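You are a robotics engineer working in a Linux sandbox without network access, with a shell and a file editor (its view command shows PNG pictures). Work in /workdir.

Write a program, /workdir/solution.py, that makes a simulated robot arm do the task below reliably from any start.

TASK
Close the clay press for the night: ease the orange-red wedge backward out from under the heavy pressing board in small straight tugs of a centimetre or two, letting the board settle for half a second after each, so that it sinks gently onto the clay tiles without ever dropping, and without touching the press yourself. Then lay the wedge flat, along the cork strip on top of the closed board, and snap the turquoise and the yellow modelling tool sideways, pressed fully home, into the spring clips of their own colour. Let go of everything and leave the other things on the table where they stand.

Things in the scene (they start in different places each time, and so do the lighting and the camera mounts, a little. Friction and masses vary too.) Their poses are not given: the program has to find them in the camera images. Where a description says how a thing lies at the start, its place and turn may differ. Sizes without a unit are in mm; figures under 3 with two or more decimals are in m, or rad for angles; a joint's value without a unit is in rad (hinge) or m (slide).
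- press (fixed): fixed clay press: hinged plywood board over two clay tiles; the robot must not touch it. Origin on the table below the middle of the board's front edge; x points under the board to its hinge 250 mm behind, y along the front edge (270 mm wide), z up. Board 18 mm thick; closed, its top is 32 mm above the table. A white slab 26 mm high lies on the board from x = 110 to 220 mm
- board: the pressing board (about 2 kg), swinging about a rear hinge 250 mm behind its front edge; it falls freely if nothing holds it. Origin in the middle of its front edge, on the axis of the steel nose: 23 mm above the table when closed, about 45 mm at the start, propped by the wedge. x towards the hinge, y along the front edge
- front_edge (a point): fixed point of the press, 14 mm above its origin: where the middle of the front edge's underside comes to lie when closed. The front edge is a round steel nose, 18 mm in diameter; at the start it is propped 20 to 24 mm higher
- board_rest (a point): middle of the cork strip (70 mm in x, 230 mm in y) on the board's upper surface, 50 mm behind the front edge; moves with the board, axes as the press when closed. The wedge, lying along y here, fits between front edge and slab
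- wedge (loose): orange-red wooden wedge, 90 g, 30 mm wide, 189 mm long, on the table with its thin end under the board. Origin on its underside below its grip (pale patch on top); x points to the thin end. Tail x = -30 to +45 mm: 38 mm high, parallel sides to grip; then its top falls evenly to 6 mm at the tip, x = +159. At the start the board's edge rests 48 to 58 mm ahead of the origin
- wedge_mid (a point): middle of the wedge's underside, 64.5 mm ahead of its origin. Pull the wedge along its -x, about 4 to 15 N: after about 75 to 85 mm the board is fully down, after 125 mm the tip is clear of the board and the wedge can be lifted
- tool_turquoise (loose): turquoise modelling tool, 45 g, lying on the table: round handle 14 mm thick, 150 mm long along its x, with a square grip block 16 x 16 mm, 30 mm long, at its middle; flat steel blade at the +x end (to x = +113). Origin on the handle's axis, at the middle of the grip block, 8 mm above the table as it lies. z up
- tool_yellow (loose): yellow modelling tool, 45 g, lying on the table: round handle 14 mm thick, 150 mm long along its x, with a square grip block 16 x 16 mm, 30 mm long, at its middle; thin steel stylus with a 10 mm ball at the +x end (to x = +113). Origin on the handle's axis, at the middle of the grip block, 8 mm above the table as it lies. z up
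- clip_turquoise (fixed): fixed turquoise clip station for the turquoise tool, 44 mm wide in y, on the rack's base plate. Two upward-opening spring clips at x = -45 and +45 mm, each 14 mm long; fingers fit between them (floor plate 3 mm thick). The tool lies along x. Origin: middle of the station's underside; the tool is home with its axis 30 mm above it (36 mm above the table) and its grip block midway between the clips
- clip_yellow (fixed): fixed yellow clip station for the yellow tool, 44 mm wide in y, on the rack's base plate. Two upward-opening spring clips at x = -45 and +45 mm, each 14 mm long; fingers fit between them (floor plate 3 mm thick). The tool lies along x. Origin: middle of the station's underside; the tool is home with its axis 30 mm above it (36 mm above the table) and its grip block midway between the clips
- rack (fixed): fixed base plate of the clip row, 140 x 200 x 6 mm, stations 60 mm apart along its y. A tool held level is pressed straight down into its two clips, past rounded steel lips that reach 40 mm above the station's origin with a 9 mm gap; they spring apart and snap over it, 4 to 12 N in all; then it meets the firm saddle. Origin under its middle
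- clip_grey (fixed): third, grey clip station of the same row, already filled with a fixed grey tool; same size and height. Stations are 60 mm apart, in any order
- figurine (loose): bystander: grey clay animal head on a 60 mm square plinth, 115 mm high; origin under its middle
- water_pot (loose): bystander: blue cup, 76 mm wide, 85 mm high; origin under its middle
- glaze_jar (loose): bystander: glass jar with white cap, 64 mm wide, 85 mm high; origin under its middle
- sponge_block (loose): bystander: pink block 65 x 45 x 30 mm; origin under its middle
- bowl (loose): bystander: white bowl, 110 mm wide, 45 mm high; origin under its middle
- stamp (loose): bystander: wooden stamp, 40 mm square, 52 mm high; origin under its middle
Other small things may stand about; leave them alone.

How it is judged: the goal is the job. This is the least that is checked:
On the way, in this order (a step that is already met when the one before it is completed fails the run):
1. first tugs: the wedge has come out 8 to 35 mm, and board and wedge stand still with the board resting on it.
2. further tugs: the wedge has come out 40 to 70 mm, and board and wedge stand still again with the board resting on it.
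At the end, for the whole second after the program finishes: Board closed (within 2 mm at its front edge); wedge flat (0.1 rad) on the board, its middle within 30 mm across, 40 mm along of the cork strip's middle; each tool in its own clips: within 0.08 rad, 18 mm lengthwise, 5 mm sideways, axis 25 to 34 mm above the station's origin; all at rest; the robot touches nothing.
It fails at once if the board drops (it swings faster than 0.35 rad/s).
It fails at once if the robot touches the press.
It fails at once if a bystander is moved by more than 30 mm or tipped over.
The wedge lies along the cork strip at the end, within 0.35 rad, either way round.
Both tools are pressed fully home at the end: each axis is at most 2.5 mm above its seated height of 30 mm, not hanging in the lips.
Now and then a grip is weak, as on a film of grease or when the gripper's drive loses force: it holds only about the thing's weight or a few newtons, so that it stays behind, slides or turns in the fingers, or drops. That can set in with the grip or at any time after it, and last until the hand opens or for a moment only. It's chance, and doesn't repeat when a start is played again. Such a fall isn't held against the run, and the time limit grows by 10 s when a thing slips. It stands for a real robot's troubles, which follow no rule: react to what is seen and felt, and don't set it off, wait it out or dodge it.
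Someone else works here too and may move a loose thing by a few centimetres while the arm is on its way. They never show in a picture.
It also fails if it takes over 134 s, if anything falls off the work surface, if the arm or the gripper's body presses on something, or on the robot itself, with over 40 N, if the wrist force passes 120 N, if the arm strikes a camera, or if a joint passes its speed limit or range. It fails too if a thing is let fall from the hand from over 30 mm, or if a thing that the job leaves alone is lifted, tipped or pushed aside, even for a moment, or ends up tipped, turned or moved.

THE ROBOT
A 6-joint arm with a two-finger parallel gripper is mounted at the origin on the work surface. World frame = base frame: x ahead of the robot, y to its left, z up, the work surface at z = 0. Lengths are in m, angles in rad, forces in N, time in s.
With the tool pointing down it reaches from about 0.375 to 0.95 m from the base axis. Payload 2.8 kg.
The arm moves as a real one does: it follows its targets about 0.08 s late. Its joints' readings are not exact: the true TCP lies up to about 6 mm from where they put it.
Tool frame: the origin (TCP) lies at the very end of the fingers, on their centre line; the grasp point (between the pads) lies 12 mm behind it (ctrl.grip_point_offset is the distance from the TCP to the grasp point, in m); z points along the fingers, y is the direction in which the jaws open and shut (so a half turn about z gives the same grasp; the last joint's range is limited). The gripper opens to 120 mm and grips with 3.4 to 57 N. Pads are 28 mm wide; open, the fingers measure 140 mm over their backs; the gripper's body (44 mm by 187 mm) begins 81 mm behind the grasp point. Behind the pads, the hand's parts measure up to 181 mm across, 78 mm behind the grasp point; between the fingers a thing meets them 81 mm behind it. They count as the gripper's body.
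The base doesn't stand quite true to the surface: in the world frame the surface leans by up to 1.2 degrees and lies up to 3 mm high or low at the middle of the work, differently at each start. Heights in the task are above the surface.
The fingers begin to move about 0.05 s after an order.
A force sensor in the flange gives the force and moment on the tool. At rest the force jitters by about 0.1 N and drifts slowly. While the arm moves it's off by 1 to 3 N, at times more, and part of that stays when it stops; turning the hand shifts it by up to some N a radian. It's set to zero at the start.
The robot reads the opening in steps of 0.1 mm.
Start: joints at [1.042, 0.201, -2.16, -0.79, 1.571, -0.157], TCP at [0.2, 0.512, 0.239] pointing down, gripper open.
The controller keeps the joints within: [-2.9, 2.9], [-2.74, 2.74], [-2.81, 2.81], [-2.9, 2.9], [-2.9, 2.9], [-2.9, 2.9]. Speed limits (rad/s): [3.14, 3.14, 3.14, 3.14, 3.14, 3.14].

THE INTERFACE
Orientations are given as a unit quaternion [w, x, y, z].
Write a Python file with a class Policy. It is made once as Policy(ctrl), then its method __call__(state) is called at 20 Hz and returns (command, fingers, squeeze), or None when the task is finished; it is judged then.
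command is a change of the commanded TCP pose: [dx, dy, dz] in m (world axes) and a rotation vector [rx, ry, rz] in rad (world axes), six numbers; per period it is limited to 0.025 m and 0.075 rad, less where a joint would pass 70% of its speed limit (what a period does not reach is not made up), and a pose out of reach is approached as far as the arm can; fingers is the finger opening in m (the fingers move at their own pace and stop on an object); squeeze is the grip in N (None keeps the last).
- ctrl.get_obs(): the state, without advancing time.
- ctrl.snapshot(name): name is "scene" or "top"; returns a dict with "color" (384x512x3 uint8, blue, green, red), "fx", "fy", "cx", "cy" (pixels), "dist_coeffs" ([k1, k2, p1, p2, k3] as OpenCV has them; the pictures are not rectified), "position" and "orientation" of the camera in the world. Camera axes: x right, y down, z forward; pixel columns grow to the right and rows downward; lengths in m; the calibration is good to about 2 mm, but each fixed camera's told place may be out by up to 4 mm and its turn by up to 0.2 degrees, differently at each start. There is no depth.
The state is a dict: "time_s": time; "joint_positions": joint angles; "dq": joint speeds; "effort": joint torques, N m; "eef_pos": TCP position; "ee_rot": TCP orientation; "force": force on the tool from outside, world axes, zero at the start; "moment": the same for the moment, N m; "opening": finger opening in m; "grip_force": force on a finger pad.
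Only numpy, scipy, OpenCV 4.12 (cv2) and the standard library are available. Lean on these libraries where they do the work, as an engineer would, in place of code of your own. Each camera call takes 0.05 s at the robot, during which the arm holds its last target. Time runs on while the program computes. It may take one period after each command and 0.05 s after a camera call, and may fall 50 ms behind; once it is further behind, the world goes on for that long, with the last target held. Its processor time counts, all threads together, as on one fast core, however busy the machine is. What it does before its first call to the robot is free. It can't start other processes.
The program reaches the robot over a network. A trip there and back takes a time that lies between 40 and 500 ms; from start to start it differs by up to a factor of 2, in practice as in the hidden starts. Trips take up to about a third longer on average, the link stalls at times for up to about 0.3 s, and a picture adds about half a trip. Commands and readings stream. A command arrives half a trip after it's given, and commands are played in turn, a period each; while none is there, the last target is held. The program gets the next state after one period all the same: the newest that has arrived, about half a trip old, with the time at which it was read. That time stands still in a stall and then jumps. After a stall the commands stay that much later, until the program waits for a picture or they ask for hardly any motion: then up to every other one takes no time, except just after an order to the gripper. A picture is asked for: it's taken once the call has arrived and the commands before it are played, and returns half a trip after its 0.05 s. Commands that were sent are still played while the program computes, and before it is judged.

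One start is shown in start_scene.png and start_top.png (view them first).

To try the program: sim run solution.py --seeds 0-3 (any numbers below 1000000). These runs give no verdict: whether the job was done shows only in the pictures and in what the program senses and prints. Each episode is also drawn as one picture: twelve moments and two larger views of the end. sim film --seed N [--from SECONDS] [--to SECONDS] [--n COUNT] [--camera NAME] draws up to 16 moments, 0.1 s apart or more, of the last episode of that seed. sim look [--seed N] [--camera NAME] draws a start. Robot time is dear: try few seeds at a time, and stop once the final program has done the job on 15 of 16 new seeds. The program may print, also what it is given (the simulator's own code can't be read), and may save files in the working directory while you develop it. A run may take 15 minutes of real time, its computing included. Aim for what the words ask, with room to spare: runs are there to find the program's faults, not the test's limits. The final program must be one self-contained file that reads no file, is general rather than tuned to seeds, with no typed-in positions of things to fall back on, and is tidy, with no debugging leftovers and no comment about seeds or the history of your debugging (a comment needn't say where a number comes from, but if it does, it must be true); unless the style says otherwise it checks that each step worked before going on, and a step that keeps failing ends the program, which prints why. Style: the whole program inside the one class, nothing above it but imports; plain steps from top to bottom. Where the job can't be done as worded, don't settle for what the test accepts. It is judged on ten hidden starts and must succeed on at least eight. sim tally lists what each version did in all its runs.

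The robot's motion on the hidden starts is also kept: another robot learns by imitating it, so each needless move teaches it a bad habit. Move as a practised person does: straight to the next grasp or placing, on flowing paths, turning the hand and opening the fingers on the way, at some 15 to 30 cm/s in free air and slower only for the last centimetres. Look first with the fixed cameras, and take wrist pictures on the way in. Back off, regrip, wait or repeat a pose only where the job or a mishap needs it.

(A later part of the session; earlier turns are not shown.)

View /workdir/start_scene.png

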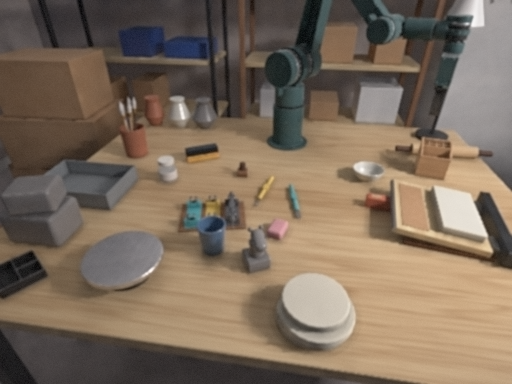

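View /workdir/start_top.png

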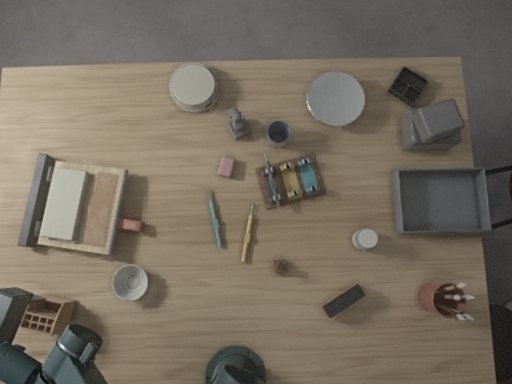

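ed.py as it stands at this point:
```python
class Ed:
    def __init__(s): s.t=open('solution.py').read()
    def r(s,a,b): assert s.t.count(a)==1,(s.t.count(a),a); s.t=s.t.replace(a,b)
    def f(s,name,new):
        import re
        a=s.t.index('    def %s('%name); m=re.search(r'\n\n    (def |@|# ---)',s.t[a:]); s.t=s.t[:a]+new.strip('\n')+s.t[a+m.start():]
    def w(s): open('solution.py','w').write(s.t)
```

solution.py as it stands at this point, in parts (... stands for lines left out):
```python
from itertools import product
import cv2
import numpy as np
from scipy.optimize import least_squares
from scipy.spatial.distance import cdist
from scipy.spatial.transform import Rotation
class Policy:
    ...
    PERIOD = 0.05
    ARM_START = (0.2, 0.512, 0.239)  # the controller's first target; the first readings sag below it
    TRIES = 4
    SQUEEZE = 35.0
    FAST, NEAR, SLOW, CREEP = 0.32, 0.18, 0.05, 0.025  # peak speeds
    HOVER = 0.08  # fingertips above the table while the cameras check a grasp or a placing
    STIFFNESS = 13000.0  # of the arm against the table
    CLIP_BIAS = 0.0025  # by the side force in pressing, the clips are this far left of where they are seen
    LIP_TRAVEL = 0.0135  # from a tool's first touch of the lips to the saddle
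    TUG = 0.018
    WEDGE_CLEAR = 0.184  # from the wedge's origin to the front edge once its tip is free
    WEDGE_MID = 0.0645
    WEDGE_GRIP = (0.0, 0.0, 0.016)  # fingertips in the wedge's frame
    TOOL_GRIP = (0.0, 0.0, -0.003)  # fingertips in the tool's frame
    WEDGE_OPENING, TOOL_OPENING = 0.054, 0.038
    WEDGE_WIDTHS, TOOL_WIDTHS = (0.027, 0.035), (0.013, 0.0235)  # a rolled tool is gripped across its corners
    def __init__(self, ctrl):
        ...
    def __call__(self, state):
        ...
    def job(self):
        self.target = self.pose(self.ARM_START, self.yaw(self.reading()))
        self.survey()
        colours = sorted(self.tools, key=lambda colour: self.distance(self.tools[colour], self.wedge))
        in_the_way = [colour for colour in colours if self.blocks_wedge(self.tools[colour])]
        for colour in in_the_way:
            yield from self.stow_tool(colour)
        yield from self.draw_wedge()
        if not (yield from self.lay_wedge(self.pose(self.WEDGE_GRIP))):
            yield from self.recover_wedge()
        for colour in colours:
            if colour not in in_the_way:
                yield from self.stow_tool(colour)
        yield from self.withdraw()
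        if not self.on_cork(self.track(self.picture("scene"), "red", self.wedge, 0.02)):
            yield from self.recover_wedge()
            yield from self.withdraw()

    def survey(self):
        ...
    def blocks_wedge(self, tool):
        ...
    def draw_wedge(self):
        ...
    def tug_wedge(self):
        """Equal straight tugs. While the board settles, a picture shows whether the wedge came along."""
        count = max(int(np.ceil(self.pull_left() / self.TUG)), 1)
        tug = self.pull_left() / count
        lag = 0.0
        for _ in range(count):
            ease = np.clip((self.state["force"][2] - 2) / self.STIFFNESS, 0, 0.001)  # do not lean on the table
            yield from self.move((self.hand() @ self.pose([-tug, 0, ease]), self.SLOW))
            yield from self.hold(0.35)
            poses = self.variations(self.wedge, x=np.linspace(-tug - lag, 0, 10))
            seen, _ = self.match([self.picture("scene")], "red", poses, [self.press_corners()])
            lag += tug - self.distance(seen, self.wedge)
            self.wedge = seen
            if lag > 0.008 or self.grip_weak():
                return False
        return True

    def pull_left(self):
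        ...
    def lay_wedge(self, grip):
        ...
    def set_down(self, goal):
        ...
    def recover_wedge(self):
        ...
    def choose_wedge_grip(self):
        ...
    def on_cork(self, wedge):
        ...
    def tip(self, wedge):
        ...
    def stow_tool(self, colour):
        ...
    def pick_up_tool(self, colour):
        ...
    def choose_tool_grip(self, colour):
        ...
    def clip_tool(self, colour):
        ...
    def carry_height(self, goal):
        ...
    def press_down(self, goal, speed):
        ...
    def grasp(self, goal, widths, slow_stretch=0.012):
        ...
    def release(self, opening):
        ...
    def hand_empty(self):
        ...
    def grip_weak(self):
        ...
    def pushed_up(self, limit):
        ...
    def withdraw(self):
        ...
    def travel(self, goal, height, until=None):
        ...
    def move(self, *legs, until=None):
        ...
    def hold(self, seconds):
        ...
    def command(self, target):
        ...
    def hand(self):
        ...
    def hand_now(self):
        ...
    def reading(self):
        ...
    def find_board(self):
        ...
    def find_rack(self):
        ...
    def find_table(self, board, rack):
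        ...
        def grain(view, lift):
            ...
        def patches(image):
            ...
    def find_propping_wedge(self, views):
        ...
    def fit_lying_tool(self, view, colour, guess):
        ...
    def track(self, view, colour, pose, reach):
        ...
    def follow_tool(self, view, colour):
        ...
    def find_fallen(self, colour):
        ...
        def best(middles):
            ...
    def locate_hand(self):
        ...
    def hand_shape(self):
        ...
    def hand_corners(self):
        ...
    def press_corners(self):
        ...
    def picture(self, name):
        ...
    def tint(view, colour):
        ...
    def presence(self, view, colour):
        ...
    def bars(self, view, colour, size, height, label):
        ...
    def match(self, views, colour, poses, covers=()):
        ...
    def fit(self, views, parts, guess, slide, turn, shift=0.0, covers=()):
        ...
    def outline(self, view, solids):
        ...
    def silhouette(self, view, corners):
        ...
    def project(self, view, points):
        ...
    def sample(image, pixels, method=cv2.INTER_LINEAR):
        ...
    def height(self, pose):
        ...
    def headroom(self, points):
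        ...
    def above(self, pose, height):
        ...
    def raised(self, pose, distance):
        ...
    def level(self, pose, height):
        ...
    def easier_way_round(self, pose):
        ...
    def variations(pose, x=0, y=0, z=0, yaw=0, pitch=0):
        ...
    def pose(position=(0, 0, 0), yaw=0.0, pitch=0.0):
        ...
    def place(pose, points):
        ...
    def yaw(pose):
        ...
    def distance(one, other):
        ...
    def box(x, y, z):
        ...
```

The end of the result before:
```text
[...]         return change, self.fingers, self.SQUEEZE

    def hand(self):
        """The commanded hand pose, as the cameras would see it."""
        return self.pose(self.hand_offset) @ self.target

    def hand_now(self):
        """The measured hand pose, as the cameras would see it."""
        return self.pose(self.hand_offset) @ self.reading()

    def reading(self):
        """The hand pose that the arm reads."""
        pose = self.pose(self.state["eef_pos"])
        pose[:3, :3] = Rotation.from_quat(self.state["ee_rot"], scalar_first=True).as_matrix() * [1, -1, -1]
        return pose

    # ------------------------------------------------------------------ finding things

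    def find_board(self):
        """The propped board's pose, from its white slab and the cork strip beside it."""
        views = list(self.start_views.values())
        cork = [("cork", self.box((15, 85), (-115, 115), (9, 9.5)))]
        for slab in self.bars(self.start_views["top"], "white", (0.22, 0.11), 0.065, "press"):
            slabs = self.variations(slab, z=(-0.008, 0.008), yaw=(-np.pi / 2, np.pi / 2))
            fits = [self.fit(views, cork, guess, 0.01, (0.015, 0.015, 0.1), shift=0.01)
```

```bash
cd /workdir; python3 - <<'E'
from ed import *; e=Ed()
e.r('''        if not self.on_cork(self.track(self.picture("scene"), "red", self.wedge, 0.02)):
            yield from self.recover_wedge()
            yield from self.withdraw()
''','''        sightings = (self.track(self.picture(name), "red", self.wedge, 0.01) for name in ("scene", "top"))
        if not any(map(self.on_cork, sightings)):
            yield from self.recover_wedge()
            yield from self.withdraw()
        print("Done: the wedge lies on the cork strip and both tools are pressed home.")
''')
e.r('''        for colour in in_the_way:
''','''        for colour in in_the_way:
            print(f"The {colour} tool lies in the wedge's way; stowing it first.")
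''')
e.r('self.hold(0.35)','self.hold(0.4)')
e.r('''        """Equal straight tugs. While the board settles, a picture shows whether the wedge came along."""''','''        """Equal straight tugs; after each the board settles and a picture shows whether the wedge came along."""''')
e.w()
E
sed -n '420,$p' solution.py; awk 'length>120' solution.py; sim run solution.py --seeds 100-107
cat > ends.py <<'E'
import cv2,glob,sys,os,numpy as np
o=[]
for s in range(int(sys.argv[1]),int(sys.argv[2])+1):
    im=cv2.imread(max(glob.glob(f'pics/film_*_{s}.png'),key=os.path.getmtime))[675:]
    a=cv2.resize(np.vstack([im[140:310,30:500],im[150:320,730:1200]]),None,fx=2,fy=2,interpolation=cv2.INTER_CUBIC); cv2.putText(a,str(s),(5,25),0,.8,(0,255,255),2); o.append(a)
for k in range(0,len(o),4): cv2.imwrite('pics/%s.png'%'ab'[k//4],np.vstack([np.hstack(o[k:k+2]),np.hstack(o[k+2:k+4])]))
E
python3 ends.py 100 107
```

View /workdir/pics/a.png

View /workdir/pics/b.png

```text
        cork = [("cork", self.box((15, 85), (-115, 115), (9, 9.5)))]
        for slab in self.bars(self.start_views["top"], "white", (0.22, 0.11), 0.065, "press"):
            slabs = self.variations(slab, z=(-0.008, 0.008), yaw=(-np.pi / 2, np.pi / 2))
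            fits = [self.fit(views, cork, guess, 0.01, (0.015, 0.015, 0.1), shift=0.01)
                    for guess in slabs @ self.pose([-0.167, 0, -0.02], pitch=0.088)]
            board, support, _ = max(fits, key=lambda result: result[1])
            if support > 0.25:
                return board

    def find_rack(self):
        """The rack's pose from the outline of its plate, and where along it the coloured stations are."""
        top = self.start_views["top"]
        bars = {colour: next(self.bars(top, colour, (0.11, 0.044), 0.015, f"{colour} clip station"))
                for colour in ("yellow", "turquoise")}
        yellow = bars["yellow"]
        pitch = 0.06 * round((np.linalg.inv(yellow) @ bars["turquoise"])[1, 3] / 0.06)
        parts = [("dark", self.box((-70, 70), (-100, 100), (0, 6)))]
        parts += [(None, self.box((x - 7, x + 7), (y - 22, y + 22), (6, 28)))
                  for x, y in product((-45, 45), (-60, 0, 60))]
        fits = [self.fit(list(self.start_views.values()), parts, yellow @ self.pose([0, middle, -0.015]),
                         0.01, (0.015, 0.015, 0.1), shift=0.01)
                for middle in ([pitch / 2] if abs(pitch) > 0.1 else [0, pitch])]
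        rack, support, shift = max(fits, key=lambda result: result[1])
        if support < 0.3:
            raise RuntimeError("the rack's plate cannot be made out")
        return rack, shift, {colour: 0.06 * round((np.linalg.inv(rack) @ bar)[1, 3] / 0.06)
                             for colour, bar in bars.items()}

    def find_table(self, board, rack):
        """The table's plane: roughly from press and rack, then from where both cameras agree on its grain."""
        marks = np.vstack([self.place(board, self.box((0,), (-115, 115), (-46,))),
                           self.place(rack, self.box((-70, 70), (0,), (0,)))])
        rough = np.linalg.lstsq(np.c_[marks[:, :2], np.ones(4)], marks[:, 2])[0]
        x, y = np.mgrid[0.3:0.84:0.003, -0.45:0.45:0.003]
        spots = np.dstack([x, y, rough[0] * x + rough[1] * y + rough[2]])
        lifts = np.arange(-0.012, 0.0121, 0.001)

        def grain(view, lift):
            shade = np.log(0.01 - self.sample(view["dark"], self.project(view, spots + [0, 0, lift])))
            return cv2.GaussianBlur(shade, None, 1) - cv2.GaussianBlur(shade, None, 3)

        def patches(image):
            return cv2.resize(image, (10, 6), interpolation=cv2.INTER_AREA)

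        agreement = []
        for lift in lifts:
            one, other = (grain(view, lift) for view in self.start_views.values())
            bare = cv2.erode((np.maximum(abs(one), abs(other)) < 0.04).astype(np.uint8), np.ones((9, 9)))
            power = patches(bare * one ** 2) * patches(bare * other ** 2)
            agreement.append(patches(bare * one * other) / np.sqrt(power + 1e-14) * (patches(1.0 * bare) > 0.3))
        found = patches(spots)
        found[..., 2] += lifts[np.argmax(agreement, 0)]
        x, y, z = np.vstack([marks, found[np.max(agreement, 0) > 0.6]]).T
        return least_squares(lambda plane: plane[0] * x + plane[1] * y + plane[2] - z, rough,
                             loss="cauchy", f_scale=0.001).x

    def find_propping_wedge(self, views):
        """The wedge's pose from its tail, which sticks out from under the front edge."""
        poses = self.variations(self.press, x=np.arange(-0.08, -0.047, 0.004), y=np.arange(-0.12, 0.12, 0.004))
        guess, score = self.match(views, "red", poses, [self.press_corners()])
        if score < 0.03:
            raise RuntimeError("the wedge cannot be seen at the board's front edge")
        return self.fit(views, [("red", self.wedge_corners)], guess, (0.005, 0.005, 0), (0, 0, 0.015),
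                        covers=[self.press_corners(), *self.hand_corners()])[0]

    def fit_lying_tool(self, view, colour, guess):
        handle = [(colour, self.tool_corners)]
        return self.fit([view], handle, self.level(guess, 0.008), (0.005, 0.005, 0), (0, 0, 0.1),
                        covers=self.hand_corners())[0]

    def track(self, view, colour, pose, reach):
        """Where a thing lies now that may have slid this far on its support; None if it is not there."""
        for shifts, turns in ((np.arange(-reach, reach + 0.001, 0.01), np.linspace(-9, 9, 9) * reach),
                              (np.linspace(-0.009, 0.009, 7), np.linspace(-0.12, 0.12, 7)),
                              (np.linspace(-0.003, 0.003, 5), np.linspace(-0.04, 0.04, 5))):
            pose, score = self.match([view], colour, self.variations(pose, x=shifts, y=shifts, yaw=turns))
        return pose if score > (0.5 if colour == "red" else 0.4) else None

    def follow_tool(self, view, colour):
        """Update a lying tool's pose if the scene camera shows that it has been moved. False if it is gone."""
        tool = self.tools[colour]
        sightings = []
        for one in (view, self.start_views["scene"]):
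            seen = self.track(one, colour, tool, 0.07)
            sightings.append(None if seen is None else self.fit_lying_tool(one, colour, seen))
        now, at_start = sightings
        if now is None:
            return False
        # This slanted view is the less exact one, so it only counts if it also differs from its first picture.
        if all(np.abs(self.place(now - known, self.tool_corners)).max() > 0.006
               for known in (tool, at_start) if known is not None):
            print(f"The {colour} tool has been moved.")
            self.tools[colour] = now
        return True

    def find_fallen(self, colour):
        """Swing the arm out of the top camera's view and find a thing that may lie tilted on another."""
        bearing = np.arctan2(self.target[1, 3], self.target[0, 3])
        bearing += -0.7 if colour == "red" else 0.7
        aside = self.pose([0.55 * np.cos(bearing), 0.55 * np.sin(bearing), 0], self.yaw(self.target))
        yield from self.travel(self.level(aside, 0.14), 0.14)
        views = [self.picture("top"), self.picture("scene")]
        if colour == "red":
            bar = next(self.bars(views[0], colour, (0.18, 0.03), 0.008, "wedge"))
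            origin, underside = self.pose([-self.WEDGE_MID, 0, -0.016]), self.box(range(-30, 160, 9), (0,), (0,))
        else:
            bar = next(self.bars(views[0], colour, (0.15, 0.014), 0.008, f"{colour} tool"))
            origin, underside = self.pose(), self.box(range(-75, 76, 10), (0,), (-7,))

        def best(middles):
            poses = middles @ origin
            gap = self.headroom(self.place(poses, underside)).min(1)
            resting = (gap > -0.005) & (gap < (0.006 if colour == "red" else 0.025))
            return self.match(views, colour, poses[resting])[0]

        ray = views[0]["position"] - bar[:3, 3]
        poses = [self.variations(self.pose(ray * lift / ray[2]) @ bar, x=(-0.012, 0, 0.012), yaw=(0, np.pi),
                                 pitch=np.linspace(-0.45, 0.45, 7)) for lift in np.arange(-0.01, 0.07, 0.008)]
        pose = best(np.vstack(poses))
        for step in (0.006, 0.006, 0.004, 0.004, 0.002, 0.002, 0.001):
            shifts = np.array([0, -step, step])
            pose = best(self.variations(pose @ np.linalg.inv(origin), shifts, shifts, shifts, 14 * shifts, 14 * shifts))
        supports = -self.headroom(self.place(self.level(pose, 0), underside))
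        return self.level(pose, supports.max()) if np.ptp(supports) < 0.002 else pose

    def locate_hand(self):
        """Measure the arm's error at this place by finding the hand in a picture; returns the views.

        Only a hand that is side-on to the scene camera shows its height. Until it has once been seen
        like that, it takes both cameras and a wider search.
        """
        yield from self.hold(0.1)
        views = [self.picture("scene")]
        side_on = abs(self.target[0, 0]) > 0.7
        guesses, slide = [self.hand_now()], 0.002
        if not self.hand_located:
            views.append(self.picture("top"))
            around = (-0.005, 0.005)
            guesses, slide = self.variations(self.hand_now(), around, around, around if side_on else 0), 0.01
        parts = [("dark", corners) for corners in self.hand_shape()]
        fits = [self.fit(views, parts, guess, (slide, slide, slide * side_on), 0) for guess in guesses]
        seen, support, _ = max(fits, key=lambda result: result[1])
        if support > 0.15:
            self.hand_offset = seen[:3, 3] - self.state["eef_pos"]
            self.hand_located |= side_on
        return views

    def hand_shape(self):
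        """Corners of the two fingers and of the gripper's body, in the hand's frame."""
        half = self.state["opening"] * 500
        finger = np.vstack([self.box((-13, 13), (half, half + 9), (2,)),
                            self.box((-14, 14), (half + 5, half + 11), (99,))])
        return [finger, finger * [1, -1, 1], self.box((-22, 22), (-92.5, 92.5), (99, 181))]

    def hand_corners(self):
        return [self.place(self.hand_now(), corners) for corners in self.hand_shape()]

    def press_corners(self):
        return self.place(self.press, self.box((-12, 250), (-135, 135), (0, 54)))

    # ------------------------------------------------------------------ reading pictures

    def picture(self, name):
        """Take a picture and split it into colour maps, with the bare table as the neutral colour."""
        view = dict(self.ctrl.snapshot(name), name=name)
        self.state = self.ctrl.get_obs()
        view["axes"] = Rotation.from_quat(view["orientation"], scalar_first=True).as_matrix()
        # The cameras blur colour more than brightness; evening that out removes false fringes.
        luma, *chroma = cv2.split(cv2.cvtColor(view["color"].astype(np.float32), cv2.COLOR_BGR2YCrCb))
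        image = cv2.cvtColor(cv2.merge([cv2.GaussianBlur(luma, None, 1.0), *chroma]), cv2.COLOR_YCrCb2BGR)
        table = np.stack(np.mgrid[0.35:0.8:0.01, -0.4:0.4:0.01, 0:1], -1)[:, :, 0]
        wood = np.median(self.sample(image, self.project(view, table)), axis=(0, 1))
        b, g, r = (channel / level for channel, level in zip(cv2.split(image), wood))
        view["light"] = np.maximum(g, 0.4)
        view["dark"] = -0.4 * luma / wood[1]
        view["grey"] = (b - r) / view["light"]
        view["cork"] = 1.5 * (r - g) / view["light"]
        view["white"] = np.minimum(2 * (view["grey"] - 0.1), 0.5 * (g - 0.65))
        view["red"] = np.maximum(r - g - 0.5 * np.maximum(b - g, 0), 0)
        view["yellow"] = np.maximum(g - b - 0.7 * np.maximum(r - g, 0), 0)
        view["turquoise"] = np.maximum(g - r - 0.7 * np.maximum(b - g, 0), 0)
        return view

    @staticmethod
    def tint(view, colour):
        """How surely each pixel has this colour, from 0 to 1."""
        floor = 0.08 if colour == "red" else 0.04
        return np.clip((view[colour] / view["light"] - floor) / 0.12, 0, 1)

    def presence(self, view, colour):
        """The tint, less a tool's own station once that is known: on it, the tool shows as a new bright streak."""
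        tint = self.tint(view, colour)
        if colour not in self.homes:
            return tint
        before = self.start_views[view["name"]]
        station = self.place(self.homes[colour], self.box((-66, 66), (-30, 30), (-34, -5)))
        gain = np.log((view["dark"] - 0.05) / (before["dark"] - 0.05))
        streak = np.clip((cv2.GaussianBlur(gain, None, 0.7) - cv2.GaussianBlur(gain, None, 5)) / 0.08, 0, 1)
        return tint * (1 - self.silhouette(view, station) * np.minimum(2 * self.tint(before, colour), 1) * (1 - streak))

    def bars(self, view, colour, size, height, label):
        """Rough poses of bars of this colour, length and width within reach, the clearest first."""
        cell, half = 0.005, 150
        middle = np.array([0.55, 0, height])
        rows, columns = np.mgrid[-half:half + 1, -half:half + 1] * cell
        spots = middle + np.dstack([columns, rows, 0 * rows])
        plan = self.sample(self.presence(view, colour), self.project(view, spots))
        plan[(np.abs(columns) > 0.3) | (np.abs(rows) > 0.68)] = 0
        length, width = (2 * int(side / cell / 2) + 1 for side in size)
        for _ in range(self.TRIES):
            found = []
            for yaw in np.arange(-np.pi / 2, np.pi / 2, 0.1):
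                turned = cv2.warpAffine(plan, cv2.getRotationMatrix2D((half, half), np.degrees(yaw), 1), plan.shape)
                lines = cv2.blur(turned, (length, 1))
                flanks = np.maximum(np.roll(lines, width // 2 + 3, 0), np.roll(lines, -(width // 2 + 3), 0))
                _, score, _, spot = cv2.minMaxLoc(cv2.blur(cv2.blur(lines, (1, width)) - flanks, (5, 1)))
                x, y = (np.array(spot) - half) * cell
                found.append((self.pose(middle, yaw) @ self.pose([x, y, 0]), score))
            pose, score = max(found, key=lambda pair: pair[1])
            if score < 0.15:
                break
            yield pose
            plan[np.linalg.norm(spots - pose[:3, 3], axis=2) < size[0] / 2] = 0
        raise RuntimeError(f"the {label} cannot be seen")

    def match(self, views, colour, poses, covers=()):
        """The pose in which the wedge (red) or a tool best covers its colour, and its score (1 at best).

        Pixels where it could be hidden, by the hand, the covers or anything grey, count neither way.
        """
        shape = self.wedge_corners if colour == "red" else self.tool_corners
        corners = self.place(poses, shape)
        scores, areas = np.zeros((2, len(poses)))
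        for view in views:
            in_sight = cv2.dilate(view["grey"], np.ones((7, 7))) < 0.15
            evidence = self.presence(view, colour) - 0.4 * (1 - self.tint(view, colour)) * in_sight
            for cover in [*covers, *self.hand_corners()]:
                evidence[self.silhouette(view, cover)] = 0
            evidence = cv2.resize(evidence, None, fx=3, fy=3)
            pixels = np.clip(np.round(3 * self.project(view, corners) + 1), 0, np.array(evidence.shape[::-1]) - 1)
            for index, hull in enumerate(map(cv2.convexHull, pixels.astype(np.int32))):
                x, y, width, height = cv2.boundingRect(hull)
                inside = cv2.fillConvexPoly(np.zeros((height, width), np.uint8), hull - (x, y), 1)
                area = cv2.countNonZero(inside)
                scores[index] += area * cv2.mean(evidence[y:y + height, x:x + width], inside)[0]
                areas[index] += area
        best = scores.argmax()
        return poses[best], scores[best] / areas[best]

    def fit(self, views, parts, guess, slide, turn, shift=0.0, covers=()):
        """Pull the outline of convex (colour, corners) parts onto the colour edges in the views.

        `slide`, `turn` (per world axis) and `shift` (of the scene camera) say how far each may be out.
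        Returns the pose, the share of the outline that lies on an edge, and the shift.
        """
        steps = np.arange(-4, 4.01, 0.25)
        spread = np.r_[np.ones(3) * slide, np.ones(3) * turn, shift]
        pose, change = guess.copy(), np.zeros(7)
        for tolerance in (2.0, 2.0, 1.0, 0.6, 0.4, 0.4):
            rows, gaps, weights = [np.zeros((0, 7))], [[]], [[]]
            for view in views:
                is_scene = view["name"] == "scene"
                shifted = self.pose([0, change[6] * is_scene, 0]) @ pose
                solids = [(colour, self.place(shifted, corners)) for colour, corners in parts]
                for colour, points, normals in self.outline(view, solids + [(None, cover) for cover in covers]):
                    pixels = self.project(view, points)
                    across = pixels[:, None] + normals[:, None] * steps[:, None]
                    profile = self.sample(view[colour], across, cv2.INTER_CUBIC)
                    fall = profile[:, :-6] - profile[:, 6:]
                    gap = steps[3:-3][fall.argmax(1)]
                    nudged = self.project(view, points[:, None] + 1e-4 * np.eye(3)) - pixels[:, None]
                    slope = np.einsum("nij,nj->ni", nudged, normals) / 1e-4
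                    rows.append(np.c_[slope, np.cross(points - pose[:3, 3], slope), slope[:, 1] * is_scene])
                    gaps.append(gap)
                    weights.append(np.clip(fall.max(1) / 0.02 - 0.7, 0, 1) / (1 + (gap / tolerance) ** 2))
            rows, gaps, weights = np.vstack(rows), np.concatenate(gaps), np.concatenate(weights)
            scaled = rows * spread
            change = spread * np.linalg.solve(scaled.T * weights @ scaled + np.eye(7),
                                              scaled.T * weights @ (gaps + rows @ change))
            pose[:3, 3] = guess[:3, 3] + change[:3]
            pose[:3, :3] = Rotation.from_rotvec(change[3:6]).as_matrix() @ guess[:3, :3]
        return pose, weights.sum() / max(len(weights), 30), change[6]

    def outline(self, view, solids):
        """For each coloured solid, points on its visible outline and their outward directions.

        A solid is hidden by those listed after it, and merges with others of its colour.
        """
        hulls = []
        for colour, corners in solids:
            pixels = self.project(view, corners)
            order = cv2.convexHull(pixels.astype(np.float32), returnPoints=False).ravel()
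            edges = np.roll(pixels[order], -1, 0) - pixels[order]
            lengths = np.linalg.norm(edges, axis=1)
            normals = edges[:, ::-1] * [1, -1] / lengths[:, None]
            hulls.append((colour, corners[order], lengths, normals, (normals * pixels[order]).sum(1)))
        for index, (colour, corners, lengths, normals, _) in enumerate(hulls):
            if colour is None:
                continue
            ends = np.cumsum(lengths)
            along = np.arange(0.5, ends[-1], 1.0)
            edge = np.searchsorted(ends, along)
            rest = ((ends[edge] - along) / lengths[edge])[:, None]
            points = corners[edge] * rest + np.roll(corners, -1, 0)[edge] * (1 - rest)
            outside = self.project(view, points) + normals[edge]
            free = np.ones(len(points), bool)
            for *_, sides, limits in [hull for hull in hulls[:index] if hull[0] == colour] + hulls[index + 1:]:
                free &= (outside @ sides.T - limits).max(1) > 0.5
            if free.any():
                yield colour, points[free], normals[edge][free]

    def silhouette(self, view, corners):
        hull = cv2.convexHull(np.round(self.project(view, corners)).astype(np.int32))
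        return cv2.fillConvexPoly(np.zeros(view["light"].shape, np.uint8), hull, 1).astype(bool)

    def project(self, view, points):
        """Pixel positions of an array of world points."""
        shift = self.scene_shift if view["name"] == "scene" else 0.0
        rays = (points - view["position"] + [0, shift, 0]) @ view["axes"]
        x, y = rays[..., 0] / rays[..., 2], rays[..., 1] / rays[..., 2]
        bulge = 1 + view["dist_coeffs"][0] * (x * x + y * y)
        return np.stack([x * bulge * view["fx"] + view["cx"], y * bulge * view["fy"] + view["cy"]], -1)

    @staticmethod
    def sample(image, pixels, method=cv2.INTER_LINEAR):
        return cv2.remap(image, pixels.astype(np.float32), None, method, borderMode=cv2.BORDER_REPLICATE)

    # ------------------------------------------------------------------ geometry

    def height(self, pose):
        return pose[2, 3] - self.plane @ [pose[0, 3], pose[1, 3], 1]

    def headroom(self, points):
        """How far points are above whatever is under them: table, closed board, slab, rack or clip post."""
        x, y, z = self.place(np.linalg.inv(self.press), points).T
        board = (abs(x - 0.12) < 0.13) & (abs(y) < 0.135)
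        slab = (abs(x - 0.165) < 0.055) & (abs(y) < 0.11)
        x, y, _ = self.place(np.linalg.inv(self.rack), points).T
        plate = (abs(x) < 0.07) & (abs(y) < 0.1)
        post = plate & (abs(abs(x) - 0.045) < 0.007) & (abs((y + 0.03) % 0.06 - 0.03) < 0.022)
        return (z - np.select([slab, board, post, plate], [0.058, 0.032, 0.028, 0.006])).T

    def above(self, pose, height):
        """The pose moved straight up or down to this height above the table."""
        return self.pose([0, 0, height - self.height(pose)]) @ pose

    def raised(self, pose, distance):
        return pose @ self.pose([0, 0, distance])

    def level(self, pose, height):
        """The pose set parallel to the table, at this height above it."""
        flat = self.pose(pose[:3, 3], self.yaw(pose))
        flat[:3, :3] = Rotation.from_rotvec([self.plane[1], -self.plane[0], 0]).as_matrix() @ flat[:3, :3]
        return self.above(flat, height)

    def easier_way_round(self, pose):
        """The pose or its half turn, whichever points away from the robot and so keeps the wrist mid-range."""
        return pose if pose[:2, 0] @ pose[:2, 3] > 0 else pose @ self.pose(yaw=np.pi)

    @staticmethod
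    def variations(pose, x=0, y=0, z=0, yaw=0, pitch=0):
        """The pose with every combination of these changes, made in its own frame."""
        changes = np.stack(np.meshgrid(x, y, z, yaw, pitch), -1).reshape(-1, 5)
        moves = np.tile(np.eye(4), (len(changes), 1, 1))
        moves[:, :3, 3] = changes[:, :3]
        moves[:, :3, :3] = Rotation.from_euler("ZY", changes[:, 3:]).as_matrix()
        return pose @ moves

    @staticmethod
    def pose(position=(0, 0, 0), yaw=0.0, pitch=0.0):
        pose = np.eye(4)
        pose[:3, :3] = Rotation.from_euler("ZY", [yaw, pitch]).as_matrix()
        pose[:3, 3] = position
        return pose

    @staticmethod
    def place(pose, points):
        """Points given in a pose's frame, or in each of a stack of poses, as world points."""
        return points @ pose[..., :3, :3].mT + pose[..., None, :3, 3]

    @staticmethod
    def yaw(pose):
        return np.arctan2(pose[1, 0], pose[0, 0])

    @staticmethod
    def distance(one, other):
        return np.linalg.norm(one[:3, 3] - other[:3, 3])

    @staticmethod
    def box(x, y, z):
        """Every combination of these coordinates, given in mm, as points in m."""
        return np.array(list(product(x, y, z))) / 1000
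seed 100: ran (42.53 s, 0.84 s of it while the program computed)
  peaks (forces smoothed over 0.04 s; joint_speed as a share of its limit): {'wrist_N': 30.52, 'joint_speed': 0.54}
  printed:
    Done: the wedge lies on the cork strip and both tools are pressed home.
seed 101: ran (45.05 s, 0.97 s of it while the program computed)
  peaks (forces smoothed over 0.04 s; joint_speed as a share of its limit): {'wrist_N': 31.03, 'joint_speed': 0.53}
  printed:
    The yellow tool is not home; looking for it.
    Done: the wedge lies on the cork strip and both tools are pressed home.
seed 102: ran (52.81 s, 0.78 s of it while the program computed)
  peaks (forces smoothed over 0.04 s; joint_speed as a share of its limit): {'wrist_N': 44.88, 'joint_speed': 0.55}; upsets: ['tool_turquoise was moved 26 mm at 8.0 s']
  printed:
    The turquoise tool has been moved.
    The turquoise tool slid in the fingers; gripping it again.
    Done: the wedge lies on the cork strip and both tools are pressed home.
seed 103: ran (50.01 s, 0.7 s of it while the program computed)
  peaks (forces smoothed over 0.04 s; joint_speed as a share of its limit): {'wrist_N': 67.98, 'joint_speed': 0.56}; upsets: ['tool_turquoise was moved 18 mm at 3.8 s']
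  printed:
    The turquoise tool lies in the wedge's way; stowing it first.
    The turquoise tool has been moved.
    The yellow tool lies in the wedge's way; stowing it first.
    The yellow tool slid in the fingers; gripping it again.
    Done: the wedge lies on the cork strip and both tools are pressed home.
seed 104: ran (54.09 s, 0.89 s of it while the program computed)
  peaks (forces smoothed over 0.04 s; joint_speed as a share of its limit): {'wrist_N': 41.3, 'joint_speed': 0.53}
  printed:
    The turquoise tool is not home; looking for it.
    Done: the wedge lies on the cork strip and both tools are pressed home.
seed 105: ran (42.45 s, 0.77 s of it while the program computed)
  peaks (forces smoothed over 0.04 s; joint_speed as a share of its limit): {'wrist_N': 37.94, 'joint_speed': 0.55}; upsets: ['tool_turquoise was moved 29 mm at 16.6 s']
  printed:
    The turquoise tool has been moved.
    Done: the wedge lies on the cork strip and both tools are pressed home.
seed 106: ran (44.39 s, 0.6 s of it while the program computed)
  peaks (forces smoothed over 0.04 s; joint_speed as a share of its limit): {'wrist_N': 42.94, 'joint_speed': 0.54}
  printed:
    Done: the wedge lies on the cork strip and both tools are pressed home.
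seed 107: ran (47.53 s, 0.67 s of it while the program computed)
  peaks (forces smoothed over 0.04 s; joint_speed as a share of its limit): {'wrist_N': 41.81, 'joint_speed': 0.54}
  printed:
    Done: the wedge lies on the cork strip and both tools are pressed home.
seed 100 drawn, picture: /workdir/pics/film_56_100.png
seed 101 drawn, picture: /workdir/pics/film_56_101.png
seed 102 drawn, picture: /workdir/pics/film_56_102.png
seed 103 drawn, picture: /workdir/pics/film_56_103.png
seed 104 drawn, picture: /workdir/pics/film_56_104.png
seed 105 drawn, picture: /workdir/pics/film_56_105.png
seed 106 drawn, picture: /workdir/pics/film_56_106.png
seed 107 drawn, picture: /workdir/pics/film_56_107.png
8 run
```

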